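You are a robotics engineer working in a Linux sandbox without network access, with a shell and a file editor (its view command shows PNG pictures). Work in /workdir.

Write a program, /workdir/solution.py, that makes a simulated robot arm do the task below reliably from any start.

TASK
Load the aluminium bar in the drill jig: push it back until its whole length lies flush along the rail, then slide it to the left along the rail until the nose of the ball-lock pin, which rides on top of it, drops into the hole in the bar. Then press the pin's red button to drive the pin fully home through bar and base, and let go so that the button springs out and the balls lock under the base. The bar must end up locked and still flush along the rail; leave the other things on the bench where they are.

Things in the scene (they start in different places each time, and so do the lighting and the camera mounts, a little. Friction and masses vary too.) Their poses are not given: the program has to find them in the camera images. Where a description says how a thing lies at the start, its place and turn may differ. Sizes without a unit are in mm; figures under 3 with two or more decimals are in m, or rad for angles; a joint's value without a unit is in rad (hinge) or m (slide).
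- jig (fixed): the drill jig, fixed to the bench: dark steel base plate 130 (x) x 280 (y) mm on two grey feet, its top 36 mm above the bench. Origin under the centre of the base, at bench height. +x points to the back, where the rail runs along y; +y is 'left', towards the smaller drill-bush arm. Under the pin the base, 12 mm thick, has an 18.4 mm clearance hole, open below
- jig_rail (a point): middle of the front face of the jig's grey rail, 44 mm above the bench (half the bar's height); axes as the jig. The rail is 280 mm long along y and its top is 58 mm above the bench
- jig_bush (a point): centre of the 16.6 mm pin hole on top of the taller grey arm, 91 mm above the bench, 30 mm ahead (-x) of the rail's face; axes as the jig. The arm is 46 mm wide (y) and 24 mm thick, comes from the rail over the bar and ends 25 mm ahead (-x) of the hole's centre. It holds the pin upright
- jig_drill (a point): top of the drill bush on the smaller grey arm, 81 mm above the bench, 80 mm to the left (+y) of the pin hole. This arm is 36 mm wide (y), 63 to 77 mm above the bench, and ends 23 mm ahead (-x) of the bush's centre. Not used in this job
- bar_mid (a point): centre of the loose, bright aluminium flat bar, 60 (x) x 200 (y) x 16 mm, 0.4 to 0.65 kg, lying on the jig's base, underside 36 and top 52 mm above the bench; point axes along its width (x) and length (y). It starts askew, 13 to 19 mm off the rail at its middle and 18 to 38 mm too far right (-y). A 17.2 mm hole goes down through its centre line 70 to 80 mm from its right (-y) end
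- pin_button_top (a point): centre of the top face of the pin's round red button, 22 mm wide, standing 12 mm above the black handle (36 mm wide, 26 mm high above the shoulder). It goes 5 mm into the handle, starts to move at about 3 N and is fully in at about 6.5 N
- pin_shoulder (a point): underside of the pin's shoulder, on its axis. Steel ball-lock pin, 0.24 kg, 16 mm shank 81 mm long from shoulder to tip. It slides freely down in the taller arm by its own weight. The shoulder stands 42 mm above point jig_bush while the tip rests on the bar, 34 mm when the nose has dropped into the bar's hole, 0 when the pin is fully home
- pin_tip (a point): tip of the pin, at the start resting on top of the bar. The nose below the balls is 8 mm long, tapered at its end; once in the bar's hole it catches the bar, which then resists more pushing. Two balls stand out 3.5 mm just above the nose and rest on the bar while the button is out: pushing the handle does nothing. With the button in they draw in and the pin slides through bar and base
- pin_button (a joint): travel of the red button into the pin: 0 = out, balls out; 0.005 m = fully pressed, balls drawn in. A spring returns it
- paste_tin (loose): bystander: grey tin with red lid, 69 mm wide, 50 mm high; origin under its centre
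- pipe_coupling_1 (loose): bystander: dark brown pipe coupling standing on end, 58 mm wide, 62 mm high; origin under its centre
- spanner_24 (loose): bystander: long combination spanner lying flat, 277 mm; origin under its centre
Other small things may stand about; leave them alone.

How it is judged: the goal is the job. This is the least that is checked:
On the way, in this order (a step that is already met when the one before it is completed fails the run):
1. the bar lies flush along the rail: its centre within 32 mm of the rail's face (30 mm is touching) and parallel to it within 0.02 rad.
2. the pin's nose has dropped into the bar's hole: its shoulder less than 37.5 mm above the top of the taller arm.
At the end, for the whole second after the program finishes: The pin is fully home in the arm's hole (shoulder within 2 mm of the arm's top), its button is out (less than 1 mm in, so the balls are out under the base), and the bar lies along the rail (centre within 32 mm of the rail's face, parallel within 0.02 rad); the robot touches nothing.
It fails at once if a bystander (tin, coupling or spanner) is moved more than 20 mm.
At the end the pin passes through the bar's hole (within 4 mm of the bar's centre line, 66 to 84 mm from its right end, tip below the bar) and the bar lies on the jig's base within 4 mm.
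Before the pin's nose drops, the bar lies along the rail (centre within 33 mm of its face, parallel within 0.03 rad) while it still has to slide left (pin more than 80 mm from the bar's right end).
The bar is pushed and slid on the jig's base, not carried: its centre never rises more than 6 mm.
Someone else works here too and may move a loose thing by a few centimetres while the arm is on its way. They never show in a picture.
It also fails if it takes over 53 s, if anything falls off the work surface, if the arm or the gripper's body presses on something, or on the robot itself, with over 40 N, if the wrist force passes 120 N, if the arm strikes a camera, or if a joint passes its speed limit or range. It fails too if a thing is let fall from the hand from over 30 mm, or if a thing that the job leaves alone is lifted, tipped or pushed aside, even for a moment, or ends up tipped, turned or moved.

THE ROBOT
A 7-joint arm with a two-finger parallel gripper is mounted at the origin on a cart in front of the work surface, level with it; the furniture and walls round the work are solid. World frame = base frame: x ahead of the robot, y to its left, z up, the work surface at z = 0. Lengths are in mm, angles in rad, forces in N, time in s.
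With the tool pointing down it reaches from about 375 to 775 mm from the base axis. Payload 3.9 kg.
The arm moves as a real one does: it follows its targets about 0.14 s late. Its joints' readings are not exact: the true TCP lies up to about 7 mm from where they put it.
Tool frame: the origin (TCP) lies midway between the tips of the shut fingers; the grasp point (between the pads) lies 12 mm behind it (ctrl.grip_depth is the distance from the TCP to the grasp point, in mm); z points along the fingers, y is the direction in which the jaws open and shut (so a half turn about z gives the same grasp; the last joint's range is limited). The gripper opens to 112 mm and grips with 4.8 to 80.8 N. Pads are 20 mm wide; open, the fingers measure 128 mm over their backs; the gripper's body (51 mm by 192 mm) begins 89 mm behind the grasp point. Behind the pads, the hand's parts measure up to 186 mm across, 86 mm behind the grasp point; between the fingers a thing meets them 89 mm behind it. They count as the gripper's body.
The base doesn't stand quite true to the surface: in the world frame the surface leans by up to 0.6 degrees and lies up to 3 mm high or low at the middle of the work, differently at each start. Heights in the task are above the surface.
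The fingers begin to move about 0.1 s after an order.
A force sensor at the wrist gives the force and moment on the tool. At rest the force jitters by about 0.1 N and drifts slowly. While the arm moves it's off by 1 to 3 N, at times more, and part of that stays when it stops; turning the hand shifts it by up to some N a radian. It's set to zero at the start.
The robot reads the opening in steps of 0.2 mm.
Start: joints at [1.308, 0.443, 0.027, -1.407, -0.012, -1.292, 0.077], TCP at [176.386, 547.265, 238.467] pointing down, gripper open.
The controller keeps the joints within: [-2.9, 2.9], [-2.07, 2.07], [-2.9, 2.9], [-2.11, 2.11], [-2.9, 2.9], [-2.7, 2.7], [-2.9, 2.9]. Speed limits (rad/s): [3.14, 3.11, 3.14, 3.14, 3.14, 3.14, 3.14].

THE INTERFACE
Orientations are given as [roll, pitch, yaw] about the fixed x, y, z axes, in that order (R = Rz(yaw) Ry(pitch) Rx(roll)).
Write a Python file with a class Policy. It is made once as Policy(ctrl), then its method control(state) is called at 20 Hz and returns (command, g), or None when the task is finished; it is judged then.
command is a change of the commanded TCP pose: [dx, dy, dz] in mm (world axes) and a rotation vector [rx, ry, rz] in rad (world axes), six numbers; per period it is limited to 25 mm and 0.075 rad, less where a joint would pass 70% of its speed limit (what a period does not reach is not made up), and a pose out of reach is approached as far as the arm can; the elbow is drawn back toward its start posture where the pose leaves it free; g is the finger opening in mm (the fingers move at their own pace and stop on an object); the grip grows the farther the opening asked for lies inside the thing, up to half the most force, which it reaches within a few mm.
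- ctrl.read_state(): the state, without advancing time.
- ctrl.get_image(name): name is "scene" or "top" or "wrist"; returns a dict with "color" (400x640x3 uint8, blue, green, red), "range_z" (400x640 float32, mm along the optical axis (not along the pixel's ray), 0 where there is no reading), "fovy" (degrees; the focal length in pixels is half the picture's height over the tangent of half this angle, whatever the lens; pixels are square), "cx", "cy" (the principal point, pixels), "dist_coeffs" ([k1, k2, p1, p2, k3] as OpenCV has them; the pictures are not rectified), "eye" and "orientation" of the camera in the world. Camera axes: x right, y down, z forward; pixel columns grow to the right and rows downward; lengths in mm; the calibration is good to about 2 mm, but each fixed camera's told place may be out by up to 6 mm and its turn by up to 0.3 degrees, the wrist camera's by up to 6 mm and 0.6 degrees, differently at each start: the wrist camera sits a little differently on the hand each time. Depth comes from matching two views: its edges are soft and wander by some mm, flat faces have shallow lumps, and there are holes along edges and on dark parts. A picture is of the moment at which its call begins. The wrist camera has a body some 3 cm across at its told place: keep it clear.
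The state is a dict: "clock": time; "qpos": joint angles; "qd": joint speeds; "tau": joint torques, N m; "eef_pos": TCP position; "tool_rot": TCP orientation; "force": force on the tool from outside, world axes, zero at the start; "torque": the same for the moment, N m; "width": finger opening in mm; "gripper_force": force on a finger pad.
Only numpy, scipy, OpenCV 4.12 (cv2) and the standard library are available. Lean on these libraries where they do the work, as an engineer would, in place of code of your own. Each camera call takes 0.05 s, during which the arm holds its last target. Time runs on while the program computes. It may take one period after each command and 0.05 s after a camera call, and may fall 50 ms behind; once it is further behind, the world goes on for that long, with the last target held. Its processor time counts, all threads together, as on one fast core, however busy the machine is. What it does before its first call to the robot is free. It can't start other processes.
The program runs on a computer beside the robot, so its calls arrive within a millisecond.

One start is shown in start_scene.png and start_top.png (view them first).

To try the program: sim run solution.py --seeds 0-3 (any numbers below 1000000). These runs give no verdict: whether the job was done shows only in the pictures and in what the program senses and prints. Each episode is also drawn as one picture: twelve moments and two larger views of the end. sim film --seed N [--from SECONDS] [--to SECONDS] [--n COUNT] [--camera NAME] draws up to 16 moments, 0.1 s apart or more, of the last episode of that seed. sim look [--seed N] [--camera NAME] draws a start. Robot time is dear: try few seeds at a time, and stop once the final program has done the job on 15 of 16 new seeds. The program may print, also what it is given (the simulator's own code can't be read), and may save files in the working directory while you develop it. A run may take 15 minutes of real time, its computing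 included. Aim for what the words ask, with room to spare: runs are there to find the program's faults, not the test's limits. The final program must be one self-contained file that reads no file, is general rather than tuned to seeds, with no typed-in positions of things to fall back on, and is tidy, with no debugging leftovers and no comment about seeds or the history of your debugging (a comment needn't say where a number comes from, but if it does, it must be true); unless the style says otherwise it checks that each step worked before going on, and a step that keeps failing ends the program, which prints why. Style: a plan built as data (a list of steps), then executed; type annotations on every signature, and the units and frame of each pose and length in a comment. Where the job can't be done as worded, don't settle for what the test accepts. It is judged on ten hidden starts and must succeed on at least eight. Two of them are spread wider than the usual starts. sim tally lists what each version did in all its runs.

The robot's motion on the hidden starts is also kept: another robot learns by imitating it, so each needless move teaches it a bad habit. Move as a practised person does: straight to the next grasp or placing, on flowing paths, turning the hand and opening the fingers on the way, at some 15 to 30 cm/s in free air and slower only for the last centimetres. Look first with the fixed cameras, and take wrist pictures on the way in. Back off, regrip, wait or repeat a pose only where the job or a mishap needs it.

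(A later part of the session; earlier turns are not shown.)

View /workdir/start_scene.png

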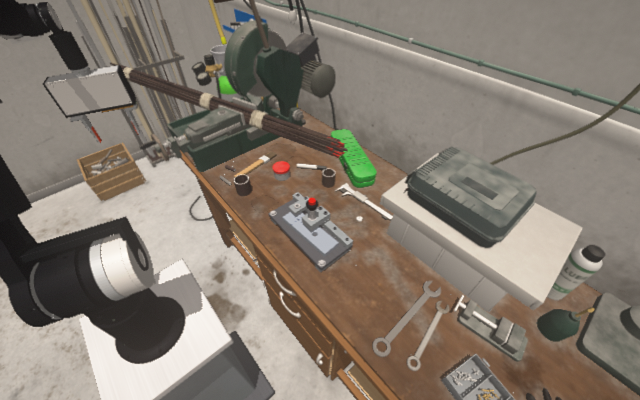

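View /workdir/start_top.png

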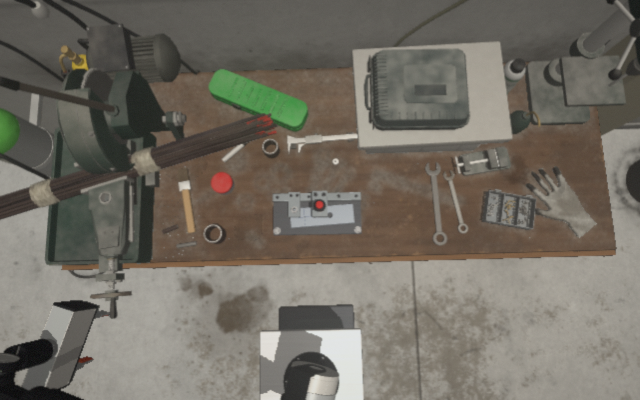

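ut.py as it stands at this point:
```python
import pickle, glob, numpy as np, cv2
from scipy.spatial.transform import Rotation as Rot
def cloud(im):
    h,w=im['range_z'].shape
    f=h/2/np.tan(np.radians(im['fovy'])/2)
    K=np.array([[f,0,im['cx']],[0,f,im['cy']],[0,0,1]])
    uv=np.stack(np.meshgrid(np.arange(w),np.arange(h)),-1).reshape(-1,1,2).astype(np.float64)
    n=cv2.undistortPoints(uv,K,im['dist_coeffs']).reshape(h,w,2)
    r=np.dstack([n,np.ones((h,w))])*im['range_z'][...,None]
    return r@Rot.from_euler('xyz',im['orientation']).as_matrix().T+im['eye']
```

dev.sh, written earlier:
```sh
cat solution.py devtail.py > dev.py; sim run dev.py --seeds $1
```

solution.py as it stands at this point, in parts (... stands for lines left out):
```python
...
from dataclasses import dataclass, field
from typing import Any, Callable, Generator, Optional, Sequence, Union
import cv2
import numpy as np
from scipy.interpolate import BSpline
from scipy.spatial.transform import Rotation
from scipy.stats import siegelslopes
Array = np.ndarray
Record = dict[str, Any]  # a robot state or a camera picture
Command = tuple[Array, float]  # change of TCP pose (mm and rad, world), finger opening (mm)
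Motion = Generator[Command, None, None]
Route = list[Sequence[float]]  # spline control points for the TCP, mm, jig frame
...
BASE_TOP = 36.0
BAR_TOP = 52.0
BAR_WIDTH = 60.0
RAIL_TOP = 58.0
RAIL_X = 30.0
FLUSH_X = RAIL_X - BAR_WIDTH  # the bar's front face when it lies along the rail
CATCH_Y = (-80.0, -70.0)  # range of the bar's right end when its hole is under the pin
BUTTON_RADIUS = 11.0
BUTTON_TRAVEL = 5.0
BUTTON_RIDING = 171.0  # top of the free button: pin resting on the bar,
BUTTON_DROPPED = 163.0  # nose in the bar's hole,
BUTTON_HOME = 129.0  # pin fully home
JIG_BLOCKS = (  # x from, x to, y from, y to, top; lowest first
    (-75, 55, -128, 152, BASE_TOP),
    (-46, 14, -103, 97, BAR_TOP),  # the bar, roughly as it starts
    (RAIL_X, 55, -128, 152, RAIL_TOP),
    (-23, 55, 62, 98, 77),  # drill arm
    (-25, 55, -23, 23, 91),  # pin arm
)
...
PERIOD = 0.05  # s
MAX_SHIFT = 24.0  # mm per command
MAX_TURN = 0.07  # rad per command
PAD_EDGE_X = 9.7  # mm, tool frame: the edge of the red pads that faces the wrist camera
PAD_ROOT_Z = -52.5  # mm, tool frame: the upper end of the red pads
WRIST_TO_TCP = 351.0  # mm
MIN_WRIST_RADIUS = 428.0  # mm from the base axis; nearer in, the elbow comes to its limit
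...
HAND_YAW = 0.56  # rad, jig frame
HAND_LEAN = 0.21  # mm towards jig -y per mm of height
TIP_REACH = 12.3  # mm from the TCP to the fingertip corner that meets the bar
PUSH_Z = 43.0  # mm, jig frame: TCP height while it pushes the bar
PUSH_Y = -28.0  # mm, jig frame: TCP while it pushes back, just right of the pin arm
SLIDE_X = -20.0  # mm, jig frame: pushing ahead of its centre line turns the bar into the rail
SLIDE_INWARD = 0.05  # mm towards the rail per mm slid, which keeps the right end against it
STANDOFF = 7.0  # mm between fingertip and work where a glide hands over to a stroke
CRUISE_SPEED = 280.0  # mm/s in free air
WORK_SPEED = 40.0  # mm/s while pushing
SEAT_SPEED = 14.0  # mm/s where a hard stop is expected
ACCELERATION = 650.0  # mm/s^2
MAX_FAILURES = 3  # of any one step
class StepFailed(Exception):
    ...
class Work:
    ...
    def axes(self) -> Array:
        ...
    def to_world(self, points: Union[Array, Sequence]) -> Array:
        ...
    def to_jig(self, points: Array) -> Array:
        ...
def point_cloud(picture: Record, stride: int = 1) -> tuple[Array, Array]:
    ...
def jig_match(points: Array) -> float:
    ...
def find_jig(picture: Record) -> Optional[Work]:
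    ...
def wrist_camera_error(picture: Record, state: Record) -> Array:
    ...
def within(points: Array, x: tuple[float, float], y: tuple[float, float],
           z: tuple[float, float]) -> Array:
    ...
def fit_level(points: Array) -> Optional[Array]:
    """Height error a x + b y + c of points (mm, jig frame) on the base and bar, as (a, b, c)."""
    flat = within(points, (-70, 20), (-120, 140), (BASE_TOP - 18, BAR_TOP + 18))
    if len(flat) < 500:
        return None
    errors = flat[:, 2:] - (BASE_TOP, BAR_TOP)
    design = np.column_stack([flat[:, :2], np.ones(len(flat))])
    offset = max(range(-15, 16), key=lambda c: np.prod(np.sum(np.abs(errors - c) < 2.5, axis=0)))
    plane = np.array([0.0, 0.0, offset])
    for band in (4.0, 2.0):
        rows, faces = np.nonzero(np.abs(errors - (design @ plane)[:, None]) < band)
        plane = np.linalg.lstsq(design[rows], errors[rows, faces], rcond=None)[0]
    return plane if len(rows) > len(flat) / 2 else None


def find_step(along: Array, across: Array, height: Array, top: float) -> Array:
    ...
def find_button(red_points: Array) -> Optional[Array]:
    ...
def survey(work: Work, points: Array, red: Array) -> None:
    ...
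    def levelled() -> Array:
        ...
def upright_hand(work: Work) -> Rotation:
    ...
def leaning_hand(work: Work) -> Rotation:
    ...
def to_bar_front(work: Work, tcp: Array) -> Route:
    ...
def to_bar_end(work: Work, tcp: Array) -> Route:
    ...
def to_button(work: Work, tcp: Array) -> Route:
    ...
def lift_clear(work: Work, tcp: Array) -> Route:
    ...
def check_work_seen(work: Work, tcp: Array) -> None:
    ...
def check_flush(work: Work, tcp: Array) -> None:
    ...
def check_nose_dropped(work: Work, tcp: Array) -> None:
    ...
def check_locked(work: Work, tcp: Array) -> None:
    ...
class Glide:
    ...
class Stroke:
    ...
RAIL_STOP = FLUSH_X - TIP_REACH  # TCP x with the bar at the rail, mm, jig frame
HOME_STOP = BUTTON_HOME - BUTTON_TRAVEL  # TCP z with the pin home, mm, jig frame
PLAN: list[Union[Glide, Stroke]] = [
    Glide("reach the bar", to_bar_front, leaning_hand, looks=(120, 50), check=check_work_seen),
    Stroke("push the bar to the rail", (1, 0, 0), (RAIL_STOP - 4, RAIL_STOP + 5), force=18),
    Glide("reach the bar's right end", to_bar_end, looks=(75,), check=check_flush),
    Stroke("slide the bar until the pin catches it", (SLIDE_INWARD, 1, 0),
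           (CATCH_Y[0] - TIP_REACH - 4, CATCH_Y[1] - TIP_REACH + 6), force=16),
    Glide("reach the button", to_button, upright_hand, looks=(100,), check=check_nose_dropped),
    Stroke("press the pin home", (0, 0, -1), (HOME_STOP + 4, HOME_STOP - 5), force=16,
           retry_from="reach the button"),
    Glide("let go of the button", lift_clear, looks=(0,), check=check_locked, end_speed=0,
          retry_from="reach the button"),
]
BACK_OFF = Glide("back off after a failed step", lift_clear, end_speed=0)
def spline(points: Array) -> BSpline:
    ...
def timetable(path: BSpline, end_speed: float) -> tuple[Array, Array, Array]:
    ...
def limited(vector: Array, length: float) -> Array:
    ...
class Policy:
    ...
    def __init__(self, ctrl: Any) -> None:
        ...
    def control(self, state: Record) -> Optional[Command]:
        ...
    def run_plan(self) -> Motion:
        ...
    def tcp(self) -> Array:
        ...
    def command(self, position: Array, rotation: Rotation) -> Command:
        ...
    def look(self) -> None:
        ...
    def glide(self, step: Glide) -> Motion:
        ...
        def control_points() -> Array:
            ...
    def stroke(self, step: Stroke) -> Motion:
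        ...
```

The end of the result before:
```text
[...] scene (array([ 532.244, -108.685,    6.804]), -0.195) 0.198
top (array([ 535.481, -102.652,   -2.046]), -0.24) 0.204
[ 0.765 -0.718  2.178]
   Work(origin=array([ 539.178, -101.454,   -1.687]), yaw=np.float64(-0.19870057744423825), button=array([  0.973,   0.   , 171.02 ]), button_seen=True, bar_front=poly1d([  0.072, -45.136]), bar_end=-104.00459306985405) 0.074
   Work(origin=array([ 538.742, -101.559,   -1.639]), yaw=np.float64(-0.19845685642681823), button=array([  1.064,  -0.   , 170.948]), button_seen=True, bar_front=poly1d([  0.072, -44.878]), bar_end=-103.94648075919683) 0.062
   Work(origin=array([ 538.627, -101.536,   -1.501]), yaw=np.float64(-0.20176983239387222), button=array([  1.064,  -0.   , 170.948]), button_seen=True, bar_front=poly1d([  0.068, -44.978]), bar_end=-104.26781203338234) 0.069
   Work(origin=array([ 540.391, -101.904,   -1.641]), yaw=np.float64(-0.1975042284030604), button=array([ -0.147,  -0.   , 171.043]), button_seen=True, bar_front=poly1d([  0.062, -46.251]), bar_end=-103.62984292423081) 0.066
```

```bash
cd /workdir; sed -i 's/(BASE_TOP - 18, BAR_TOP + 18)/(BASE_TOP - 24, BAR_TOP + 24)/; s/range(-15, 16)/range(-22, 23)/' solution.py; sh dev.sh 2-3
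cat > lg.py <<'E'
from ut import *
import sys
np.set_printoptions(precision=1,suppress=True,linewidth=200,floatmode='fixed')
d=pickle.load(open(sys.argv[1] if len(sys.argv)>1 else sorted(glob.glob('d/r*'))[-1],'rb'))
for n,st,t,c,f in d['log']:
    if t[2]<200: print('%.2f'%st['clock'],n[:22].ljust(22),t,c,f)
E
python3 lg.py
```

```text
seed 2: ran (12.52 s, 0.07 s of it while the program computed)
  peaks (forces smoothed over 0.04 s; joint_speed as a share of its limit): {'wrist_N': 33.48, 'joint_speed': 0.26}
  printed:
     look t=3.08 dt=0.05 org [ 587.13 -107.75   -6.44] yaw -0.2250 btn [ -5.15   0.   170.97] front -49.89 0.0728 end -97.2
     look t=3.58 dt=0.05 org [ 587.23 -107.32   -6.29] yaw -0.2250 btn [ -5.11   0.   170.99] front -50.04 0.0722 end -96.7
    Step 'push the bar to the rail' failed: the push was stopped 1.2 mm early.
     look t=6.33 dt=0.05 org [ 587.24 -107.28   -6.22] yaw -0.2250 btn [ -4.83   0.   170.9 ] front -34.16 -0.0195 end -94.0
     look t=6.78 dt=0.05 org [ 587.24 -107.29   -6.08] yaw -0.2250 btn [ -5.18  -0.   171.  ] front -34.77 -0.0184 end -94.1
    Step 'push the bar to the rail' failed: the push was stopped 1.1 mm early.
     look t=9.12 dt=0.05 org [ 587.63 -105.56   -6.16] yaw -0.2250 btn [ -3.96   0.   170.99] front -34.04 -0.0190 end -96.8
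     look t=9.57 dt=0.05 org [ 587.71 -105.21   -6.02] yaw -0.2250 btn [ -4.     0.   171.01] front -34.61 -0.0194 end -97.7
    Step 'push the bar to the rail' failed: the push was stopped 1.1 mm early.
    Giving up: step 'push the bar to the rail' keeps failing: the push was stopped 1.1 mm early.
    d/r1799218309523.pkl camerr [-5.03  0.15 -1.46] q4min -1.921
seed 3: ran (22.0 s, 0.05 s of it while the program computed)
  peaks (forces smoothed over 0.04 s; joint_speed as a share of its limit): {'wrist_N': 29.07, 'joint_speed': 0.3}
  printed:
     look t=2.85 dt=0.05 org [471.09 -63.11  -8.49] yaw 0.0487 btn [ -0.52   0.   171.06] front -47.23 0.0713 end -102.0
     look t=3.35 dt=0.05 org [471.11 -63.49  -8.11] yaw 0.0487 btn [ -0.15  -0.   170.94] front -47.44 0.0746 end -101.3
      push the bar t=5.55 tcp [-42.06 -27.15  40.23] F [-20.87  -3.87  18.97]
     look t=6.05 dt=0.05 org [471.09 -63.06  -7.59] yaw 0.0487 btn [  0.61   0.   170.92] front None end -101.3
    Step 'reach the bar's right end' failed: the wrist camera did not show the bar.
     look t=8.10 dt=0.05 org [471.07 -62.68  -7.94] yaw 0.0487 btn [ -0.21   0.   170.95] front -28.83 0.0013 end -103.9
     look t=8.45 dt=0.05 org [471.07 -62.71  -7.9 ] yaw 0.0487 btn [  0.05  -0.   170.99] front -29.15 0.0041 end -105.0
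      push the bar t=9.80 tcp [-41.72 -27.13  43.65] F [-19.01  -2.82  15.93]
     look t=10.30 dt=0.05 org [471.09 -62.94  -7.48] yaw 0.0487 btn [  0.16  -0.   170.93] front None end -105.0
    Step 'reach the bar's right end' failed: the wrist camera did not show the bar.
     look t=12.35 dt=0.05 org [471.06 -62.42  -7.87] yaw 0.0487 btn [ -0.09   0.   170.98] front -28.72 0.0002 end -106.0
     look t=12.70 dt=0.05 org [471.06 -62.37  -7.86] yaw 0.0487 btn [  0.17   0.   170.96] front -28.83 0.0041 end -106.7
      push the bar t=14.05 tcp [-41.65 -27.89  43.66] F [-18.89  -4.3   16.16]
     look t=14.55 dt=0.05 org [471.08 -62.75  -7.44] yaw 0.0487 btn [  0.62  -0.   170.87] front -29.15 -0.0017 end -107.5
      slide the ba t=17.25 tcp [-17.43 -82.26  43.78] F [ -7.23 -17.55  -0.98]
     look t=17.90 dt=0.05 org [471.09 -63.05  -7.47] yaw 0.0487 btn [  1.81  -0.   162.83] front -29.22 0.0048 end -73.2
      press the pi t=20.10 tcp [  2.15   0.09 125.1 ] F [-5.66  1.96 27.61]
     look t=20.65 dt=0.05 org [472.23 -61.85  -7.73] yaw 0.0443 btn [ -0.35   0.   128.74] front -30.67 0.0031 end -74.9
    The bar is flush along the rail and locked.
    d/r1799218359042.pkl camerr [-0.35 -0.55 -4.88] q4min -2.025
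seed 2 drawn, picture: /workdir/pics/film_7_2.png
seed 3 drawn, picture: /workdir/pics/film_7_3.png
2 run
2.35 reach the bar          [-137.5  132.4  198.4] [-122.1   81.0  187.7] [ 0.8 -0.1 -0.0]
2.40 reach the bar          [-133.4  119.2  196.3] [-118.0   67.8  185.0] [ 0.1 -1.0  1.5]
2.45 reach the bar          [-129.2  106.0  194.2] [-113.9   54.8  182.3] [-0.1 -1.2  0.4]
2.50 reach the bar          [-125.0   92.9  191.8] [-109.7   41.7  179.3] [ 0.1 -1.5 -0.2]
2.55 reach the bar          [-120.8   79.8  189.4] [-105.6   28.8  176.0] [-0.4 -1.0  0.3]
2.60 reach the bar          [-116.7   66.6  186.8] [-101.4   15.9  172.3] [ 0.4 -0.7 -0.9]
2.65 reach the bar          [-112.4   53.5  184.0] [-97.3   3.2 168.3] [ 1.4  0.4 -1.2]
2.70 reach the bar          [-108.4   39.7  181.1] [-93.5  -8.3 163.9] [ 1.0  0.0 -1.1]
2.75 reach the bar          [-104.6   25.3  177.9] [-90.2 -18.0 159.5] [ 0.7 -1.3  0.2]
2.80 reach the bar          [-100.7   11.9  174.4] [-87.4 -26.0 154.9] [ 0.5 -1.9 -0.3]
2.85 reach the bar          [-95.0  -5.5 173.6] [-82.2 -39.6 147.6] [ 1.1 -1.7  0.0]
2.95 reach the bar          [-90.3 -24.4 165.3] [-80.8 -40.2 142.5] [ 0.2 -2.2 -0.7]
3.00 reach the bar          [-89.2 -29.9 161.5] [-79.9 -39.6 137.7] [-0.6 -1.0  0.4]
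3.05 reach the bar          [-87.1 -34.8 156.4] [-79.2 -38.2 132.0] [ 0.1 -2.1  0.2]
3.10 reach the bar          [-85.1 -38.2 150.8] [-78.5 -36.8 124.9] [-1.5 -1.7 -0.9]
3.15 reach the bar          [-82.0 -39.9 145.7] [-77.7 -35.3 116.3] [-0.4 -1.3 -0.1]
3.20 reach the bar          [-78.7 -40.0 140.3] [-76.7 -33.6 106.0] [ 0.9 -1.6  0.6]
3.25 reach the bar          [-76.9 -38.8 133.6] [-75.7 -31.9  94.2] [ 0.9 -1.3  0.2]
3.30 reach the bar          [-75.8 -37.2 125.7] [-74.7 -30.2  82.1] [ 0.6 -1.1  0.4]
3.35 reach the bar          [-74.7 -35.3 116.2] [-73.4 -28.0  62.2] [ 0.1 -1.3  0.2]
3.45 reach the bar          [-73.1 -31.8  96.3] [-73.1 -27.9  54.9] [-0.5 -0.3 -0.6]
3.50 reach the bar          [-72.2 -30.8  87.3] [-72.5 -27.9  49.2] [-0.1 -1.1  0.8]
3.55 reach the bar          [-71.0 -30.0  77.0] [-71.4 -28.0  45.2] [ 0.1  0.1 -0.1]
3.60 reach the bar          [-70.8 -29.0  67.3] [-69.8 -28.0  43.2] [-0.1 -0.6 -0.7]
3.65 reach the bar          [-70.5 -28.5  59.4] [-68.8 -28.0  43.0] [ 0.5 -1.1 -0.8]
3.70 push the bar to the ra [-70.1 -28.3  53.5] [-66.8 -28.0  43.0] [ 0.5 -0.7 -1.0]
3.75 push the bar to the ra [-69.4 -28.2  49.5] [-64.8 -28.0  43.0] [ 0.4 -0.6 -0.7]
3.80 push the bar to the ra [-69.0 -28.0  46.9] [-62.8 -28.0  43.0] [ 0.8 -0.7 -0.5]
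3.85 push the bar to the ra [-69.2 -27.5  45.2] [-60.8 -28.0  43.0] [-0.0 -1.2 -0.4]
3.90 push the bar to the ra [-68.3 -26.9  44.3] [-58.8 -28.0  43.0] [-0.3 -0.7 -0.3]
3.95 push the bar to the ra [-65.9 -26.9  44.0] [-56.8 -28.0  43.0] [ 0.2 -0.8 -0.1]
4.00 push the bar to the ra [-62.8 -26.9  43.9] [-54.8 -28.0  43.0] [-0.5 -1.7  0.3]
4.05 push the bar to the ra [-60.2 -27.1  43.8] [-52.8 -28.0  43.0] [-2.5 -0.9  1.5]
4.10 push the bar to the ra [-57.7 -27.6  43.7] [-50.8 -28.0  43.0] [-2.2 -1.2  2.3]
4.15 push the bar to the ra [-55.7 -27.9  43.7] [-48.8 -28.0  43.0] [-2.1 -1.5  2.0]
4.20 push the bar to the ra [-53.7 -27.9  43.7] [-46.8 -28.0  43.0] [-1.8 -1.5  2.5]
4.25 push the bar to the ra [-51.7 -27.9  43.7] [-45.2 -28.0  43.0] [-2.4 -1.5  2.7]
4.30 push the bar to the ra [-49.8 -27.9  43.7] [-44.0 -28.0  43.0] [-2.3 -1.5  3.0]
4.35 push the bar to the ra [-47.9 -27.8  43.6] [-43.1 -28.0  43.0] [-2.6 -1.8  2.5]
4.40 push the bar to the ra [-46.2 -27.8  43.6] [-42.4 -28.0  43.0] [-2.1 -1.6  2.8]
4.45 push the bar to the ra [-44.9 -27.7  43.5] [-41.7 -28.0  43.0] [-4.0 -1.3  3.8]
4.50 push the bar to the ra [-44.4 -27.4  43.5] [-41.0 -28.0  43.0] [-5.2 -0.9  4.9]
4.55 push the bar to the ra [-43.9 -27.2  43.5] [-40.3 -28.0  43.0] [-5.8 -0.3  6.7]
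4.60 push the bar to the ra [-43.5 -27.0  43.3] [-39.6 -28.0  43.0] [-5.7 -0.3  6.5]
4.65 push the bar to the ra [-42.8 -26.9  43.2] [-38.9 -28.0  43.0] [-5.6  0.0  6.1]
4.70 push the bar to the ra [-42.3 -26.8  43.1] [-38.2 -28.0  43.0] [-6.4  0.1  7.7]
4.75 push the bar to the ra [-42.2 -26.8  42.9] [-37.5 -28.0  43.0] [-8.5 -0.5 10.1]
4.80 push the bar to the ra [-42.1 -26.8  42.8] [-36.9 -28.0  43.0] [-10.2  -0.7  11.7]
4.85 push the bar to the ra [-42.1 -26.8  42.6] [-36.4 -28.0  43.0] [-11.7  -0.5  13.0]
4.90 push the bar to the ra [-42.1 -26.9  42.4] [-35.9 -28.0  43.0] [-13.1  -1.1  13.3]
4.95 push the bar to the ra [-42.1 -26.9  42.2] [-35.5 -28.0  43.0] [-14.1  -1.8  14.4]
5.00 push the bar to the ra [-42.0 -27.0  42.0] [-35.2 -28.0  43.0] [-14.8  -2.1  15.6]
5.05 push the bar to the ra [-42.0 -27.1  41.7] [-34.9 -28.0  43.0] [-15.6  -2.2  17.2]
5.10 push the bar to the ra [-42.0 -27.1  41.5] [-34.6 -28.0  43.0] [-15.9  -2.6  18.3]
5.15 push the bar to the ra [-42.0 -27.2  41.2] [-34.3 -28.0  43.0] [-16.4  -2.9  19.2]
5.20 push the bar to the ra [-42.0 -27.2  41.0] [-34.0 -28.0  43.0] [-16.5  -3.3  16.9]
5.25 push the bar to the ra [-42.1 -27.1  40.7] [-33.7 -28.0  43.0] [-16.0  -4.0  18.3]
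5.30 push the bar to the ra [-42.1 -27.2  40.4] [-33.4 -28.0  43.0] [-15.9  -4.3  18.6]
5.35 push the bar to the ra [-42.1 -27.1  40.2] [-33.1 -28.0  43.0] [-15.9  -4.7  17.6]
5.40 push the bar to the ra [-42.1 -27.1  40.1] [-32.9 -28.0  43.0] [-17.0  -4.7  18.4]
5.45 push the bar to the ra [-42.1 -27.1  40.2] [-32.9 -28.0  43.0] [-18.0  -4.6  18.5]
5.50 push the bar to the ra [-42.1 -27.2  40.2] [-32.9 -28.0  43.0] [-19.4  -4.6  18.3]
5.55 reach the bar's right  [-42.1 -27.1  40.2] [-33.6 -28.2  43.2] [-20.4  -4.6  18.0]
5.60 reach the bar's right  [-41.9 -27.1  40.3] [-35.7 -29.1  44.1] [-21.8  -4.3  17.0]
5.65 reach the bar's right  [-42.0 -27.1  40.4] [-38.2 -31.3  46.3] [-22.9  -3.4  13.2]
5.70 reach the bar's right  [-41.9 -27.2  40.6] [-40.0 -35.0  50.0] [-20.1  -2.3   5.2]
5.75 reach the bar's right  [-42.1 -27.3  40.9] [-40.8 -39.7  54.8] [-13.3   0.3  -5.8]
5.80 reach the bar's right  [-42.3 -27.8  42.1] [-40.8 -44.1  58.8] [-12.0   4.7  -6.6]
5.85 reach the bar's right  [-42.5 -30.3  44.2] [-40.1 -50.2  62.2] [-8.0  3.4 -5.9]
5.90 reach the bar's right  [-42.5 -34.5  47.2] [-38.8 -58.3  64.9] [-2.5  0.3 -2.3]
5.95 reach the bar's right  [-42.2 -39.0  51.3] [-36.8 -68.2  66.8] [-1.6  1.1 -1.6]
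6.00 reach the bar's right  [-41.2 -45.0  55.8] [-34.2 -79.7  67.8] [-0.9 -0.0 -0.5]
6.05 reach the bar's right  [-39.1 -53.4  59.5] [ -28.9 -101.9   67.2] [-0.3 -0.7  0.9]
6.15 reach the bar's right  [-33.9 -71.2  66.8] [ -26.6 -110.2   66.3] [ 0.1 -1.6  0.3]
6.20 reach the bar's right  [-31.6 -79.8  69.2] [ -24.8 -116.8   64.6] [-0.7 -0.0  0.7]
6.25 reach the bar's right  [-28.4 -90.8  70.3] [ -23.3 -121.5   62.3] [-0.1 -0.3  0.8]
6.30 reach the bar's right  [ -25.5 -102.0   70.0] [ -22.3 -124.2   59.5] [ 0.2 -1.6  0.5]
6.35 reach the bar's right  [ -23.6 -111.0   68.6] [ -21.6 -125.1   56.3] [ 0.4 -1.0 -0.3]
6.40 reach the bar's right  [ -22.2 -117.6   66.5] [ -21.1 -124.9   52.1] [ 1.0 -1.4 -0.4]
6.45 reach the bar's right  [ -21.5 -121.8   63.7] [ -20.5 -124.1   47.3] [ 0.7 -2.3  0.2]
6.50 reach the bar's right  [ -21.8 -123.1   60.5] [ -20.1 -122.7   44.1] [ 0.3 -1.7  0.3]
6.55 reach the bar's right  [ -21.7 -123.2   56.7] [ -20.0 -120.9   43.0] [-0.6 -0.9 -0.4]
6.60 reach the bar's right  [ -19.8 -123.7   52.9] [ -20.0 -120.6   43.0] [ 0.2 -1.1  0.3]
6.65 back off after a faile [ -17.9 -123.4   49.7] [ -20.1 -121.3   43.3] [ 1.1 -0.9 -0.7]
6.70 back off after a faile [ -17.6 -122.2   47.2] [ -20.5 -123.4   44.5] [ 0.5 -0.5 -0.6]
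6.75 back off after a faile [ -18.0 -121.0   45.7] [ -21.0 -126.6   46.9] [ 0.6 -0.1 -0.4]
6.80 back off after a faile [ -18.7 -120.8   44.9] [ -21.6 -130.4   51.2] [ 0.3 -0.6 -0.5]
6.85 back off after a faile [ -19.3 -122.0   44.6] [ -22.2 -133.9   57.5] [ 0.6 -0.3 -0.3]
6.90 back off after a faile [ -20.7 -124.4   44.5] [ -22.6 -136.5   65.8] [ 1.7 -1.3 -1.0]
6.95 back off after a faile [ -23.5 -126.5   45.8] [ -22.9 -137.8   73.4] [-0.3 -0.1 -2.1]
7.00 back off after a faile [ -25.1 -129.3   50.2] [ -23.0 -138.4   79.5] [ 0.3 -0.8 -1.7]
7.05 back off after a faile [ -25.2 -132.7   57.1] [ -23.0 -138.6   83.9] [ 0.6 -1.0 -0.8]
7.10 back off after a faile [ -24.6 -135.5   65.1] [ -23.0 -138.7   86.7] [ 0.9 -1.0 -0.3]
7.15 back off after a faile [ -23.9 -137.4   72.7] [ -23.0 -138.7   87.9] [ 1.1 -1.2 -0.6]
7.20 back off after a faile [ -23.3 -138.3   79.1] [ -23.0 -138.7   88.0] [ 0.3 -1.3  0.4]
7.25 reach the bar          [ -22.8 -138.7   83.8] [ -23.5 -137.9   89.0] [ 0.6 -1.0  0.5]
7.30 reach the bar          [ -22.6 -138.7   86.6] [ -24.3 -136.7   90.4] [ 0.4 -1.0  0.2]
7.35 reach the bar          [ -22.6 -138.4   88.1] [ -25.9 -134.4   93.2] [-0.1 -0.9 -0.4]
7.40 reach the bar          [ -22.4 -138.1   89.3] [ -28.2 -131.1   97.2] [ 0.1 -1.0 -0.9]
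7.45 reach the bar          [ -21.9 -137.8   91.1] [ -31.1 -126.8  102.3] [ 0.9 -1.3 -0.3]
7.50 reach the bar          [ -22.6 -136.6   93.4] [ -34.7 -121.4  108.5] [ 1.8 -1.4 -0.5]
7.55 reach the bar          [ -25.3 -134.6   96.4] [ -39.0 -115.0  115.7] [ 1.2 -1.3 -1.4]
7.60 reach the bar          [ -29.1 -131.7  100.4] [ -44.0 -107.5  123.9] [ 0.3 -1.9 -0.6]
7.65 reach the bar          [ -33.0 -127.4  105.7] [-49.7 -98.7 132.7] [-0.0 -1.9 -0.7]
7.70 reach the bar          [ -36.9 -121.8  112.2] [-55.7 -89.5 141.2] [ 0.3 -2.1 -0.9]
7.75 reach the bar          [ -41.1 -114.9  119.6] [-61.2 -80.7 148.3] [ 0.3 -1.5 -0.6]
7.80 reach the bar          [ -45.7 -106.6  127.7] [-66.1 -72.7 153.7] [-0.2 -2.8  0.0]
7.85 reach the bar          [-50.6 -97.8 136.0] [-70.5 -65.3 157.4] [-0.1 -2.1  0.4]
7.90 reach the bar          [-55.6 -88.9 143.7] [-74.1 -58.8 159.2] [-0.6 -1.0  1.5]
7.95 reach the bar          [-60.4 -80.5 150.4] [-76.9 -53.5 159.3] [-0.3 -0.3  1.1]
8.00 reach the bar          [-64.9 -72.9 155.5] [-79.1 -49.1 157.9] [-0.3 -0.6  0.8]
8.05 reach the bar          [-69.1 -66.1 158.8] [-80.6 -45.4 155.1] [ 0.5 -1.0  0.8]
8.10 reach the bar          [-73.4 -60.2 160.8] [-78.3 -39.9 144.4] [ 0.5 -0.8  0.8]
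8.20 reach the bar          [-79.6 -50.8 159.1] [-74.5 -38.0 135.9] [-1.0 -0.6  0.3]
8.25 reach the bar          [-79.8 -48.1 156.3] [-70.6 -36.4 125.8] [-0.8 -0.5 -0.7]
8.30 reach the bar          [-78.3 -45.7 152.0] [-66.7 -34.6 114.0] [-0.8 -0.4  1.9]
8.35 reach the bar          [-75.7 -43.3 145.6] [-62.8 -32.6 100.7] [ 0.2 -0.8  1.4]
8.40 reach the bar          [-72.1 -40.8 137.0] [-59.3 -30.9  87.8] [-0.4 -1.6  1.4]
8.45 reach the bar          [-68.3 -38.6 126.5] [-55.0 -28.5  66.6] [ 0.4 -1.0  0.8]
8.55 reach the bar          [-62.1 -34.5 103.8] [-53.7 -28.0  58.4] [ 0.8 -0.6 -1.0]
8.60 reach the bar          [-59.5 -33.3  93.7] [-53.1 -28.0  51.8] [ 0.3 -0.9  1.1]
8.65 reach the bar          [-56.4 -32.0  82.5] [-52.0 -28.0  47.0] [ 1.0 -0.5  0.3]
8.70 reach the bar          [-54.6 -30.3  71.8] [-50.5 -28.0  44.0] [ 0.6 -0.7 -1.1]
8.75 reach the bar          [-53.4 -28.8  62.9] [-48.8 -28.0  43.0] [ 0.3 -0.6 -1.5]
8.80 reach the bar          [-52.3 -27.6  56.2] [-48.6 -28.0  43.0] [-0.1 -0.6 -1.1]
8.85 push the bar to the ra [-51.0 -26.9  51.3] [-46.6 -28.0  43.0] [ 0.7 -0.9 -0.8]
8.90 push the bar to the ra [-50.4 -26.2  48.0] [-45.1 -28.0  43.0] [ 0.7 -0.8 -1.1]
8.95 push the bar to the ra [-50.3 -25.8  45.9] [-43.9 -28.0  43.0] [ 0.5 -0.9 -0.3]
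9.00 push the bar to the ra [-50.2 -25.7  44.7] [-43.1 -28.0  43.0] [ 0.1 -0.9 -0.6]
9.05 push the bar to the ra [-48.6 -26.1  44.3] [-42.4 -28.0  43.0] [ 0.1 -0.4 -0.7]
9.10 push the bar to the ra [-46.5 -26.6  44.2] [-41.7 -28.0  43.0] [ 0.8 -0.8 -0.2]
< truncated lines 172-226 >
...  132.0] [ 0.9 -1.5 -0.4]
11.95 reach the bar          [ -35.6 -124.0  111.7] [-55.1 -92.4 140.4] [ 1.2 -0.9 -1.2]
12.00 reach the bar          [ -39.4 -116.4  119.0] [-60.6 -83.3 147.6] [ 1.0 -0.9 -1.0]
12.05 reach the bar          [ -43.8 -107.8  127.0] [-65.6 -74.8 153.2] [ 0.7 -1.5 -0.9]
12.10 reach the bar          [-48.8 -98.9 135.3] [-70.0 -67.1 157.1] [ 0.1 -1.2  0.5]
12.15 reach the bar          [-54.1 -90.2 143.0] [-73.7 -60.2 159.1] [ 0.2 -1.0  0.6]
12.20 reach the bar          [-59.0 -81.7 149.8] [-76.6 -54.5 159.4] [-0.4 -0.9  0.7]
12.25 reach the bar          [-63.6 -73.7 155.0] [-78.8 -49.9 158.1] [-0.1 -0.4  1.6]
12.30 reach the bar          [-67.8 -66.4 158.5] [-80.5 -46.0 155.5] [-0.3 -0.5  1.2]
12.35 reach the bar          [-72.1 -60.3 160.7] [-78.3 -40.4 145.5] [ 0.6 -0.3  0.8]
12.45 reach the bar          [-78.8 -50.9 159.3] [-74.7 -38.3 137.3] [-0.2 -0.4  0.3]
12.50 reach the bar          [-79.1 -48.0 156.6] [-70.8 -36.7 127.4] [ 0.2 -1.1 -0.5]
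12.55 reach the bar          [-77.7 -45.3 152.7] [-67.0 -34.9 115.9] [-0.3 -0.6  0.9]
12.60 reach the bar          [-75.7 -43.5 146.6] [-63.1 -33.0 102.8] [-0.4 -0.8  1.3]
12.65 reach the bar          [-72.8 -42.0 138.5] [-59.5 -31.1  89.6] [-0.1 -1.4  1.2]
12.70 reach the bar          [-69.2 -40.3 128.3] [-55.0 -28.6  68.0] [ 0.4 -0.1  0.4]
12.80 reach the bar          [-62.9 -36.2 105.9] [-53.6 -28.1  59.6] [ 0.3 -0.8 -0.6]
12.85 reach the bar          [-60.2 -34.9  95.8] [-52.9 -28.0  52.7] [-0.0 -1.3  0.3]
12.90 reach the bar          [-57.1 -33.8  84.3] [-51.9 -28.0  47.6] [ 1.7 -0.5 -0.6]
12.95 reach the bar          [-55.2 -32.5  73.4] [-50.5 -28.0  44.3] [ 1.6 -0.2 -0.9]
13.00 reach the bar          [-54.2 -31.5  64.3] [-48.8 -28.0  43.0] [ 0.5 -0.5 -1.2]
13.05 reach the bar          [-53.3 -30.8  57.2] [-48.3 -28.0  43.0] [ 0.4 -0.9 -1.0]
13.10 push the bar to the ra [-51.9 -30.3  52.1] [-46.3 -28.0  43.0] [ 0.8 -1.2 -0.7]
13.15 push the bar to the ra [-51.1 -29.6  48.6] [-44.8 -28.0  43.0] [ 1.0 -1.0 -0.9]
13.20 push the bar to the ra [-51.0 -28.9  46.3] [-43.7 -28.0  43.0] [ 0.4 -0.8 -0.4]
13.25 push the bar to the ra [-50.7 -28.3  44.9] [-42.9 -28.0  43.0] [-0.4 -0.8 -0.6]
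13.30 push the bar to the ra [-49.1 -28.2  44.4] [-42.2 -28.0  43.0] [-0.2 -1.1 -0.4]
13.35 push the bar to the ra [-46.9 -28.2  44.3] [-41.5 -28.0  43.0] [ 0.4 -1.2  0.4]
13.40 push the bar to the ra [-45.0 -28.2  44.2] [-40.8 -28.0  43.0] [ 0.3 -1.0  0.1]
13.45 push the bar to the ra [-43.4 -28.2  44.1] [-40.1 -28.0  43.0] [ 0.4 -0.9 -0.2]
13.50 push the bar to the ra [-42.3 -28.1  44.0] [-39.4 -28.0  43.0] [-3.4 -1.0  1.2]
13.55 push the bar to the ra [-42.1 -28.0  43.7] [-38.7 -28.0  43.0] [-6.8 -2.8  5.9]
13.60 push the bar to the ra [-42.0 -27.9  43.7] [-38.1 -28.0  43.0] [-9.1 -4.3  7.5]
13.65 push the bar to the ra [-41.9 -27.8  43.7] [-37.5 -28.0  43.0] [-10.8  -5.3   9.0]
13.70 push the bar to the ra [-41.9 -27.8  43.7] [-37.1 -28.0  43.0] [-12.9  -6.5  10.5]
13.75 push the bar to the ra [-41.8 -27.8  43.7] [-36.7 -28.0  43.0] [-14.1  -6.4  11.9]
13.80 push the bar to the ra [-41.8 -27.8  43.7] [-36.4 -28.0  43.0] [-15.3  -6.1  12.5]
13.85 push the bar to the ra [-41.7 -27.9  43.7] [-36.1 -28.0  43.0] [-16.1  -6.1  13.4]
13.90 push the bar to the ra [-41.7 -27.9  43.7] [-35.9 -28.0  43.0] [-16.8  -5.8  13.9]
13.95 push the bar to the ra [-41.7 -27.9  43.7] [-35.9 -28.0  43.0] [-17.3  -5.5  14.6]
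14.00 push the bar to the ra [-41.7 -27.8  43.6] [-35.9 -28.0  43.0] [-18.1  -5.5  15.2]
14.05 reach the bar's right  [-41.7 -27.9  43.7] [-36.6 -28.2  43.2] [-18.1  -5.5  15.5]
14.10 reach the bar's right  [-41.6 -27.9  43.7] [-38.7 -29.1  44.1] [-18.4  -5.4  15.7]
14.15 reach the bar's right  [-41.7 -27.9  43.7] [-41.2 -31.4  46.4] [-18.1  -5.5  15.4]
14.20 reach the bar's right  [-41.7 -27.9  43.7] [-43.0 -35.0  50.0] [-18.2  -5.3  15.2]
14.25 reach the bar's right  [-41.7 -27.9  43.7] [-43.8 -39.7  54.7] [-15.8  -6.8  13.5]
14.30 reach the bar's right  [-41.9 -27.9  44.0] [-43.8 -43.9  58.6] [-9.2 -3.6 -0.2]
14.35 reach the bar's right  [-42.3 -28.6  45.2] [-43.1 -49.8  61.9] [-0.6  0.5 -1.9]
14.40 reach the bar's right  [-42.4 -30.4  48.0] [-41.7 -57.7  64.6] [-0.7  0.4 -1.6]
14.45 reach the bar's right  [-42.2 -33.8  52.0] [-39.6 -67.4  66.5] [-1.1  1.4 -1.4]
14.50 reach the bar's right  [-41.2 -39.6  56.5] [-36.9 -78.8  67.6] [ 0.1  0.7 -0.1]
14.55 reach the bar's right  [-39.4 -47.4  60.2] [ -30.8 -101.6   67.5] [ 0.1  0.0 -0.0]
14.65 reach the bar's right  [-34.7 -67.0  68.1] [ -28.1 -111.4   66.8] [ 0.7 -1.9  0.7]
14.70 reach the bar's right  [-32.7 -76.1  70.3] [ -25.9 -119.2   65.4] [-0.8  1.1  0.6]
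14.75 reach the bar's right  [-29.4 -88.2  71.4] [ -24.1 -125.2   63.4] [0.4 0.6 0.7]
14.80 reach the bar's right  [ -26.3 -100.7   71.3] [ -22.8 -129.1   60.8] [ 0.8 -2.1  0.4]
14.85 reach the bar's right  [ -24.1 -111.4   70.1] [ -21.9 -130.9   57.9] [-0.1 -2.6  0.6]
14.90 reach the bar's right  [ -22.8 -119.9   68.3] [ -21.4 -131.2   54.4] [ 0.2 -2.3 -0.0]
14.95 reach the bar's right  [ -22.2 -126.2   65.8] [ -20.8 -130.8   49.7] [ 0.5 -1.6  0.2]
15.00 reach the bar's right  [ -22.2 -129.9   62.6] [ -20.3 -129.7   45.5] [ 0.4 -2.0 -0.1]
15.05 reach the bar's right  [ -22.8 -130.6   59.0] [ -20.0 -128.1   43.4] [-0.6 -1.9  0.2]
15.10 reach the bar's right  [ -22.4 -130.2   54.9] [ -20.0 -126.8   43.0] [-0.0 -1.1  0.5]
15.15 slide the bar until th [ -20.6 -130.0   51.1] [ -19.9 -124.8   43.0] [ 1.0 -0.3  0.1]
15.20 slide the bar until th [ -18.9 -129.9   48.3] [ -19.8 -122.8   43.0] [ 1.2 -1.1 -0.2]
15.25 slide the bar until th [ -18.5 -129.4   46.5] [ -19.7 -120.8   43.0] [ 0.5 -0.9 -0.4]
15.30 slide the bar until th [ -19.1 -128.5   45.3] [ -19.6 -118.8   43.0] [ 0.1 -1.7  0.2]
15.35 slide the bar until th [ -19.8 -126.9   44.3] [ -19.5 -116.8   43.0] [ 0.3 -1.1 -0.2]
15.40 slide the bar until th [ -20.4 -124.8   43.3] [ -19.4 -114.8   43.0] [ 0.4 -0.7 -0.5]
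15.45 slide the bar until th [ -20.7 -122.2   42.3] [ -19.3 -112.8   43.0] [-0.1 -0.9  0.1]
15.50 slide the bar until th [ -20.9 -119.6   41.4] [ -19.2 -110.8   43.0] [ 0.7 -0.7 -0.1]
15.55 slide the bar until th [ -20.8 -117.6   41.0] [ -19.1 -108.8   43.0] [-0.2 -3.7  1.9]
15.60 slide the bar until th [ -20.7 -115.7   41.1] [ -19.0 -106.8   43.0] [-0.7 -3.5  0.4]
15.65 slide the bar until th [ -20.7 -113.5   41.4] [ -18.9 -104.8   43.0] [-0.3 -3.2 -1.0]
15.70 slide the bar until th [ -20.6 -111.1   41.7] [ -18.8 -102.8   43.0] [-0.1 -3.1 -2.1]
15.75 slide the bar until th [ -20.4 -108.9   42.0] [ -18.7 -100.8   43.0] [-0.7 -3.1 -2.0]
15.80 slide the bar until th [ -20.0 -106.9   42.4] [-18.6 -98.8  43.0] [-0.8 -3.2 -2.2]
15.85 slide the bar until th [ -19.7 -104.6   42.7] [-18.5 -96.8  43.0] [-1.3 -3.1 -2.2]
15.90 slide the bar until th [ -19.4 -102.4   43.0] [-18.4 -95.2  43.0] [-1.6 -3.1 -2.0]
15.95 slide the bar until th [ -19.1 -100.3   43.2] [-18.4 -94.0  43.0] [-1.1 -3.1 -1.8]
16.00 slide the bar until th [-18.9 -98.2  43.3] [-18.3 -93.1  43.0] [-1.1 -3.3 -1.8]
16.05 slide the bar until th [-18.7 -96.4  43.5] [-18.3 -92.4  43.0] [-1.5 -3.1 -2.1]
16.10 slide the bar until th [-18.5 -94.8  43.6] [-18.2 -91.7  43.0] [-1.4 -2.7 -2.0]
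16.15 slide the bar until th [-18.4 -93.6  43.6] [-18.2 -91.0  43.0] [-1.5 -2.9 -1.5]
16.20 slide the bar until th [-18.3 -92.7  43.7] [-18.2 -90.3  43.0] [-1.6 -3.1 -1.4]
16.25 slide the bar until th [-18.3 -92.0  43.6] [-18.1 -89.6  43.0] [-1.7 -3.3 -1.1]
16.30 slide the bar until th [-18.3 -91.3  43.7] [-18.1 -88.9  43.0] [-1.8 -3.4 -0.9]
16.35 slide the bar until th [-18.3 -90.7  43.6] [-18.1 -88.2  43.0] [-1.9 -3.4 -1.3]
16.40 slide the bar until th [-18.3 -90.0  43.6] [-18.0 -87.5  43.0] [-2.3 -3.6 -1.0]
16.45 slide the bar until th [-18.2 -89.2  43.6] [-18.0 -86.8  43.0] [-2.1 -3.3 -0.8]
16.50 slide the bar until th [-18.1 -88.5  43.6] [-18.0 -86.1  43.0] [-2.1 -3.5 -0.8]
16.55 slide the bar until th [-18.0 -87.8  43.7] [-17.9 -85.4  43.0] [-2.1 -3.4 -0.9]
16.60 slide the bar until th [-17.8 -87.0  43.7] [-17.9 -84.7  43.0] [-0.7 -1.4 -0.5]
16.65 slide the bar until th [-17.4 -86.1  43.7] [-17.9 -84.0  43.0] [-1.4 -2.8 -0.3]
16.70 slide the bar until th [-17.4 -85.4  43.7] [-17.8 -83.3  43.0] [-1.5 -3.5 -0.2]
16.75 slide the bar until th [-17.5 -84.9  43.7] [-17.8 -82.6  43.0] [-1.3 -3.6 -0.6]
16.80 slide the bar until th [-17.5 -84.3  43.7] [-17.8 -81.9  43.0] [-1.5 -4.5 -0.8]
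16.85 slide the bar until th [-17.5 -83.9  43.7] [-17.7 -81.2  43.0] [-1.8 -5.2 -0.6]
16.90 slide the bar until th [-17.5 -83.4  43.7] [-17.7 -80.5  43.0] [-2.1 -6.6 -0.4]
16.95 slide the bar until th [-17.5 -83.2  43.7] [-17.7 -79.8  43.0] [-3.2 -8.6 -0.3]
17.00 slide the bar until th [-17.5 -82.9  43.8] [-17.6 -79.3  43.0] [ -3.8 -10.8  -0.3]
17.05 slide the bar until th [-17.4 -82.8  43.7] [-17.6 -78.9  43.0] [ -4.6 -12.8  -0.4]
17.10 slide the bar until th [-17.4 -82.6  43.8] [-17.6 -78.6  43.0] [ -5.2 -14.8  -0.6]
17.15 slide the bar until th [-17.4 -82.4  43.8] [-17.6 -78.6  43.0] [ -5.6 -16.4  -0.7]
17.20 slide the bar until th [-17.5 -82.4  43.7] [-17.6 -78.6  43.0] [ -6.0 -17.2  -0.7]
17.25 reach the button       [-17.4 -82.3  43.8] [-17.8 -79.4  43.3] [ -6.3 -17.9  -0.9]
17.30 reach the button       [-17.4 -82.2  43.8] [-18.2 -81.3  44.7] [ -6.0 -18.0  -1.0]
17.35 reach the button       [-17.5 -82.3  43.8] [-18.6 -83.3  48.0] [ -5.8 -17.7  -2.1]
17.40 reach the button       [-17.5 -82.3  43.9] [-18.9 -84.6  53.5] [ -4.8 -14.7  -6.9]
17.45 reach the button       [-17.5 -82.4  44.4] [-19.0 -84.9  60.5] [ -4.9 -13.3 -11.6]
17.50 reach the button       [-17.1 -82.6  46.0] [-18.8 -84.1  68.6] [ -4.1 -11.7 -11.8]
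17.55 reach the button       [-16.8 -82.9  49.4] [-18.5 -82.8  78.3] [ -3.3 -11.5 -10.7]
17.60 reach the button       [-16.9 -83.2  54.7] [-18.1 -80.9  89.6] [ -2.0 -11.3  -9.5]
17.65 reach the button       [-16.9 -83.4  61.6] [-17.6 -78.5 102.5] [ -0.1 -14.4 -12.9]
17.70 reach the button       [-17.0 -81.4  70.1] [-17.0 -75.8 116.2] [ 1.2 -0.6  0.1]
17.75 reach the button       [-17.9 -76.9  80.1] [-16.3 -73.0 129.9] [ 0.7 -0.8 -1.0]
17.80 reach the button       [-17.6 -73.8  91.5] [-15.7 -70.0 143.6] [ 0.5 -0.5 -0.2]
17.85 reach the button       [-16.8 -71.2 104.2] [-14.8 -66.1 156.8] [-0.7  0.4 -0.3]
17.90 reach the button       [-16.0 -68.3 117.5] [-12.5 -56.3 175.2] [-0.8 -1.1 -1.0]
18.00 reach the button       [-13.6 -62.3 142.8] [-11.2 -50.8 180.5] [ 1.3 -0.8  1.2]
18.05 reach the button       [-13.1 -59.2 152.7] [ -9.8 -45.2 184.2] [-0.1 -1.8 -0.6]
18.10 reach the button       [-12.4 -54.6 162.5] [ -8.3 -39.3 186.5] [-1.3 -1.3  0.4]
18.15 reach the button       [-10.8 -49.0 171.1] [ -6.7 -33.1 187.6] [ 0.7 -1.9  1.0]
18.20 reach the button       [ -9.2 -43.0 177.5] [ -4.9 -26.1 187.4] [ 0.8 -1.0  0.8]
18.25 reach the button       [ -7.9 -37.2 181.7] [ -2.8 -18.0 186.4] [ 1.1 -0.3  0.4]
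18.30 reach the button       [ -6.8 -31.6 184.1] [ -1.0 -10.8 184.4] [0.7 0.0 0.6]
18.35 reach the button       [ -5.4 -26.1 185.2] [  0.3  -5.7 181.6] [ 0.2 -0.3  0.5]
18.40 reach the button       [ -3.7 -20.0 185.5] [  1.2  -2.4 178.2] [-0.1 -1.1 -0.2]
18.45 reach the button       [ -2.0 -13.2 185.5] [  1.7  -0.5 174.1] [ 0.6 -0.0 -0.0]
18.50 reach the button       [  0.2  -7.4 185.2] [  1.8  -0.0 170.7] [1.2 0.0 0.4]
18.55 reach the button       [  2.1  -3.3 183.9] [  1.8   0.0 169.9] [1.2 0.3 0.4]
18.60 press the pin home     [  2.9  -0.7 181.1] [  1.8   0.0 167.9] [0.9 0.2 0.2]
18.65 press the pin home     [  2.9   0.6 177.7] [  1.8   0.0 165.9] [ 0.4 -0.2 -0.2]
18.70 press the pin home     [  2.7   1.3 174.6] [  1.8   0.0 163.9] [-0.1 -0.1 -0.7]
18.75 press the pin home     [  2.7   1.5 171.7] [  1.8   0.0 161.9] [ 0.2 -0.7 -0.5]
18.80 press the pin home     [  2.7   1.6 169.1] [  1.8   0.0 159.9] [ 0.3 -0.7 -0.2]
18.85 press the pin home     [  2.7   1.9 166.7] [  1.8   0.0 157.9] [ 0.1 -1.0 -0.2]
18.90 press the pin home     [  2.7   2.0 164.4] [  1.8   0.0 155.9] [ 0.6 -0.9 -0.0]
18.95 press the pin home     [  3.0   2.2 162.4] [  1.8   0.0 153.9] [ 0.4 -0.3  5.1]
19.00 press the pin home     [  3.2   2.1 160.5] [  1.8   0.0 151.9] [0.0 0.8 6.4]
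19.05 press the pin home     [  3.0   1.7 158.4] [  1.8   0.0 149.9] [ 0.5 -0.5  0.0]
19.10 press the pin home     [  2.5   1.3 156.0] [  1.8   0.0 147.9] [ 0.3 -0.8 -0.2]
19.15 press the pin home     [  2.2   1.0 153.8] [  1.8   0.0 145.9] [ 0.6 -0.7 -0.6]
19.20 press the pin home     [  2.1   0.6 151.8] [  1.8   0.0 143.9] [ 0.6 -1.0 -0.4]
19.25 press the pin home     [  2.1   0.2 149.8] [  1.8   0.0 141.9] [ 0.5 -1.1  0.2]
19.30 press the pin home     [  2.1   0.0 147.8] [  1.8   0.0 139.9] [ 0.6 -0.7 -0.1]
19.35 press the pin home     [  2.0  -0.2 145.8] [  1.8   0.0 137.9] [ 0.1 -1.1  0.0]
19.40 press the pin home     [  2.0  -0.3 143.9] [  1.8   0.0 135.9] [ 0.6 -1.3 -0.3]
19.45 press the pin home     [  2.0  -0.5 141.9] [  1.8   0.0 133.9] [ 0.2 -1.1 -0.0]
19.50 press the pin home     [  2.0  -0.3 139.9] [  1.8   0.0 131.9] [ 0.5 -1.2 -0.4]
19.55 press the pin home     [  2.1  -0.1 137.9] [  1.8   0.0 129.9] [ 1.0 -0.8 -0.2]
19.60 press the pin home     [  2.0   0.0 135.8] [  1.8   0.0 127.9] [ 0.4 -0.9 -0.0]
19.65 press the pin home     [  2.0   0.1 133.9] [  1.8   0.0 126.4] [ 0.7 -0.7  0.3]
19.70 press the pin home     [  2.1   0.1 131.9] [  1.8   0.0 125.4] [ 0.9 -0.7 -0.0]
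19.75 press the pin home     [  2.0   0.2 130.0] [  1.8   0.0 124.6] [ 0.4 -0.7  3.0]
19.80 press the pin home     [  2.0   0.1 128.5] [  1.8   0.0 123.9] [ 0.1 -0.8  3.9]
19.85 press the pin home     [  2.0   0.1 127.3] [  1.8   0.0 123.2] [-0.1 -0.7  4.5]
19.90 press the pin home     [  2.0   0.2 126.3] [  1.8   0.0 122.5] [-0.6 -0.3  5.6]
19.95 press the pin home     [  2.1   0.2 125.5] [  1.8   0.0 121.8] [-0.9 -0.3  5.9]
20.00 press the pin home     [  2.1   0.1 125.2] [  1.8   0.0 121.8] [-2.7  1.8 23.0]
20.05 press the pin home     [  2.2   0.1 125.1] [  1.8   0.0 121.8] [-4.0  1.9 25.3]
20.10 let go of the button   [  2.1   0.1 125.1] [  1.8   0.0 122.6] [-4.7  2.2 27.8]
20.15 let go of the button   [  2.2   0.1 125.1] [  1.9   0.0 125.0] [-5.3  2.3 29.0]
20.20 let go of the button   [  2.2   0.1 125.1] [  1.9   0.0 129.1] [-4.7  2.4 28.1]
20.25 let go of the button   [  2.2   0.1 125.1] [  2.0   0.0 134.8] [-4.2  2.2 27.0]
20.30 let go of the button   [  2.1   0.1 125.2] [  2.0   0.0 142.1] [-2.8  2.2 25.4]
20.35 let go of the button   [  1.9   0.2 125.5] [  2.1   0.0 150.1] [ 2.2 -0.6  4.3]
20.40 let go of the button   [  1.2   0.3 127.8] [  2.1   0.0 156.7] [ 2.8 -1.5  2.7]
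20.45 let go of the button   [  0.3   0.5 132.3] [  2.1   0.0 161.6] [ 0.6 -1.3 -1.2]
20.50 let go of the button   [ -1.0   0.8 138.1] [  2.1   0.0 164.9] [-0.4 -0.8 -0.1]
20.55 let go of the button   [ -0.9   1.0 144.4] [  2.1   0.0 166.5] [ 0.6 -1.1  0.3]
20.60 let go of the button   [ -0.5   1.0 150.6] [  2.1   0.0 166.8] [ 0.2 -0.8  0.3]
20.65 let go of the button   [ -1.0  -0.0 156.2] [  0.9  -1.1 167.0] [ 0.3 -0.9  0.2]
```

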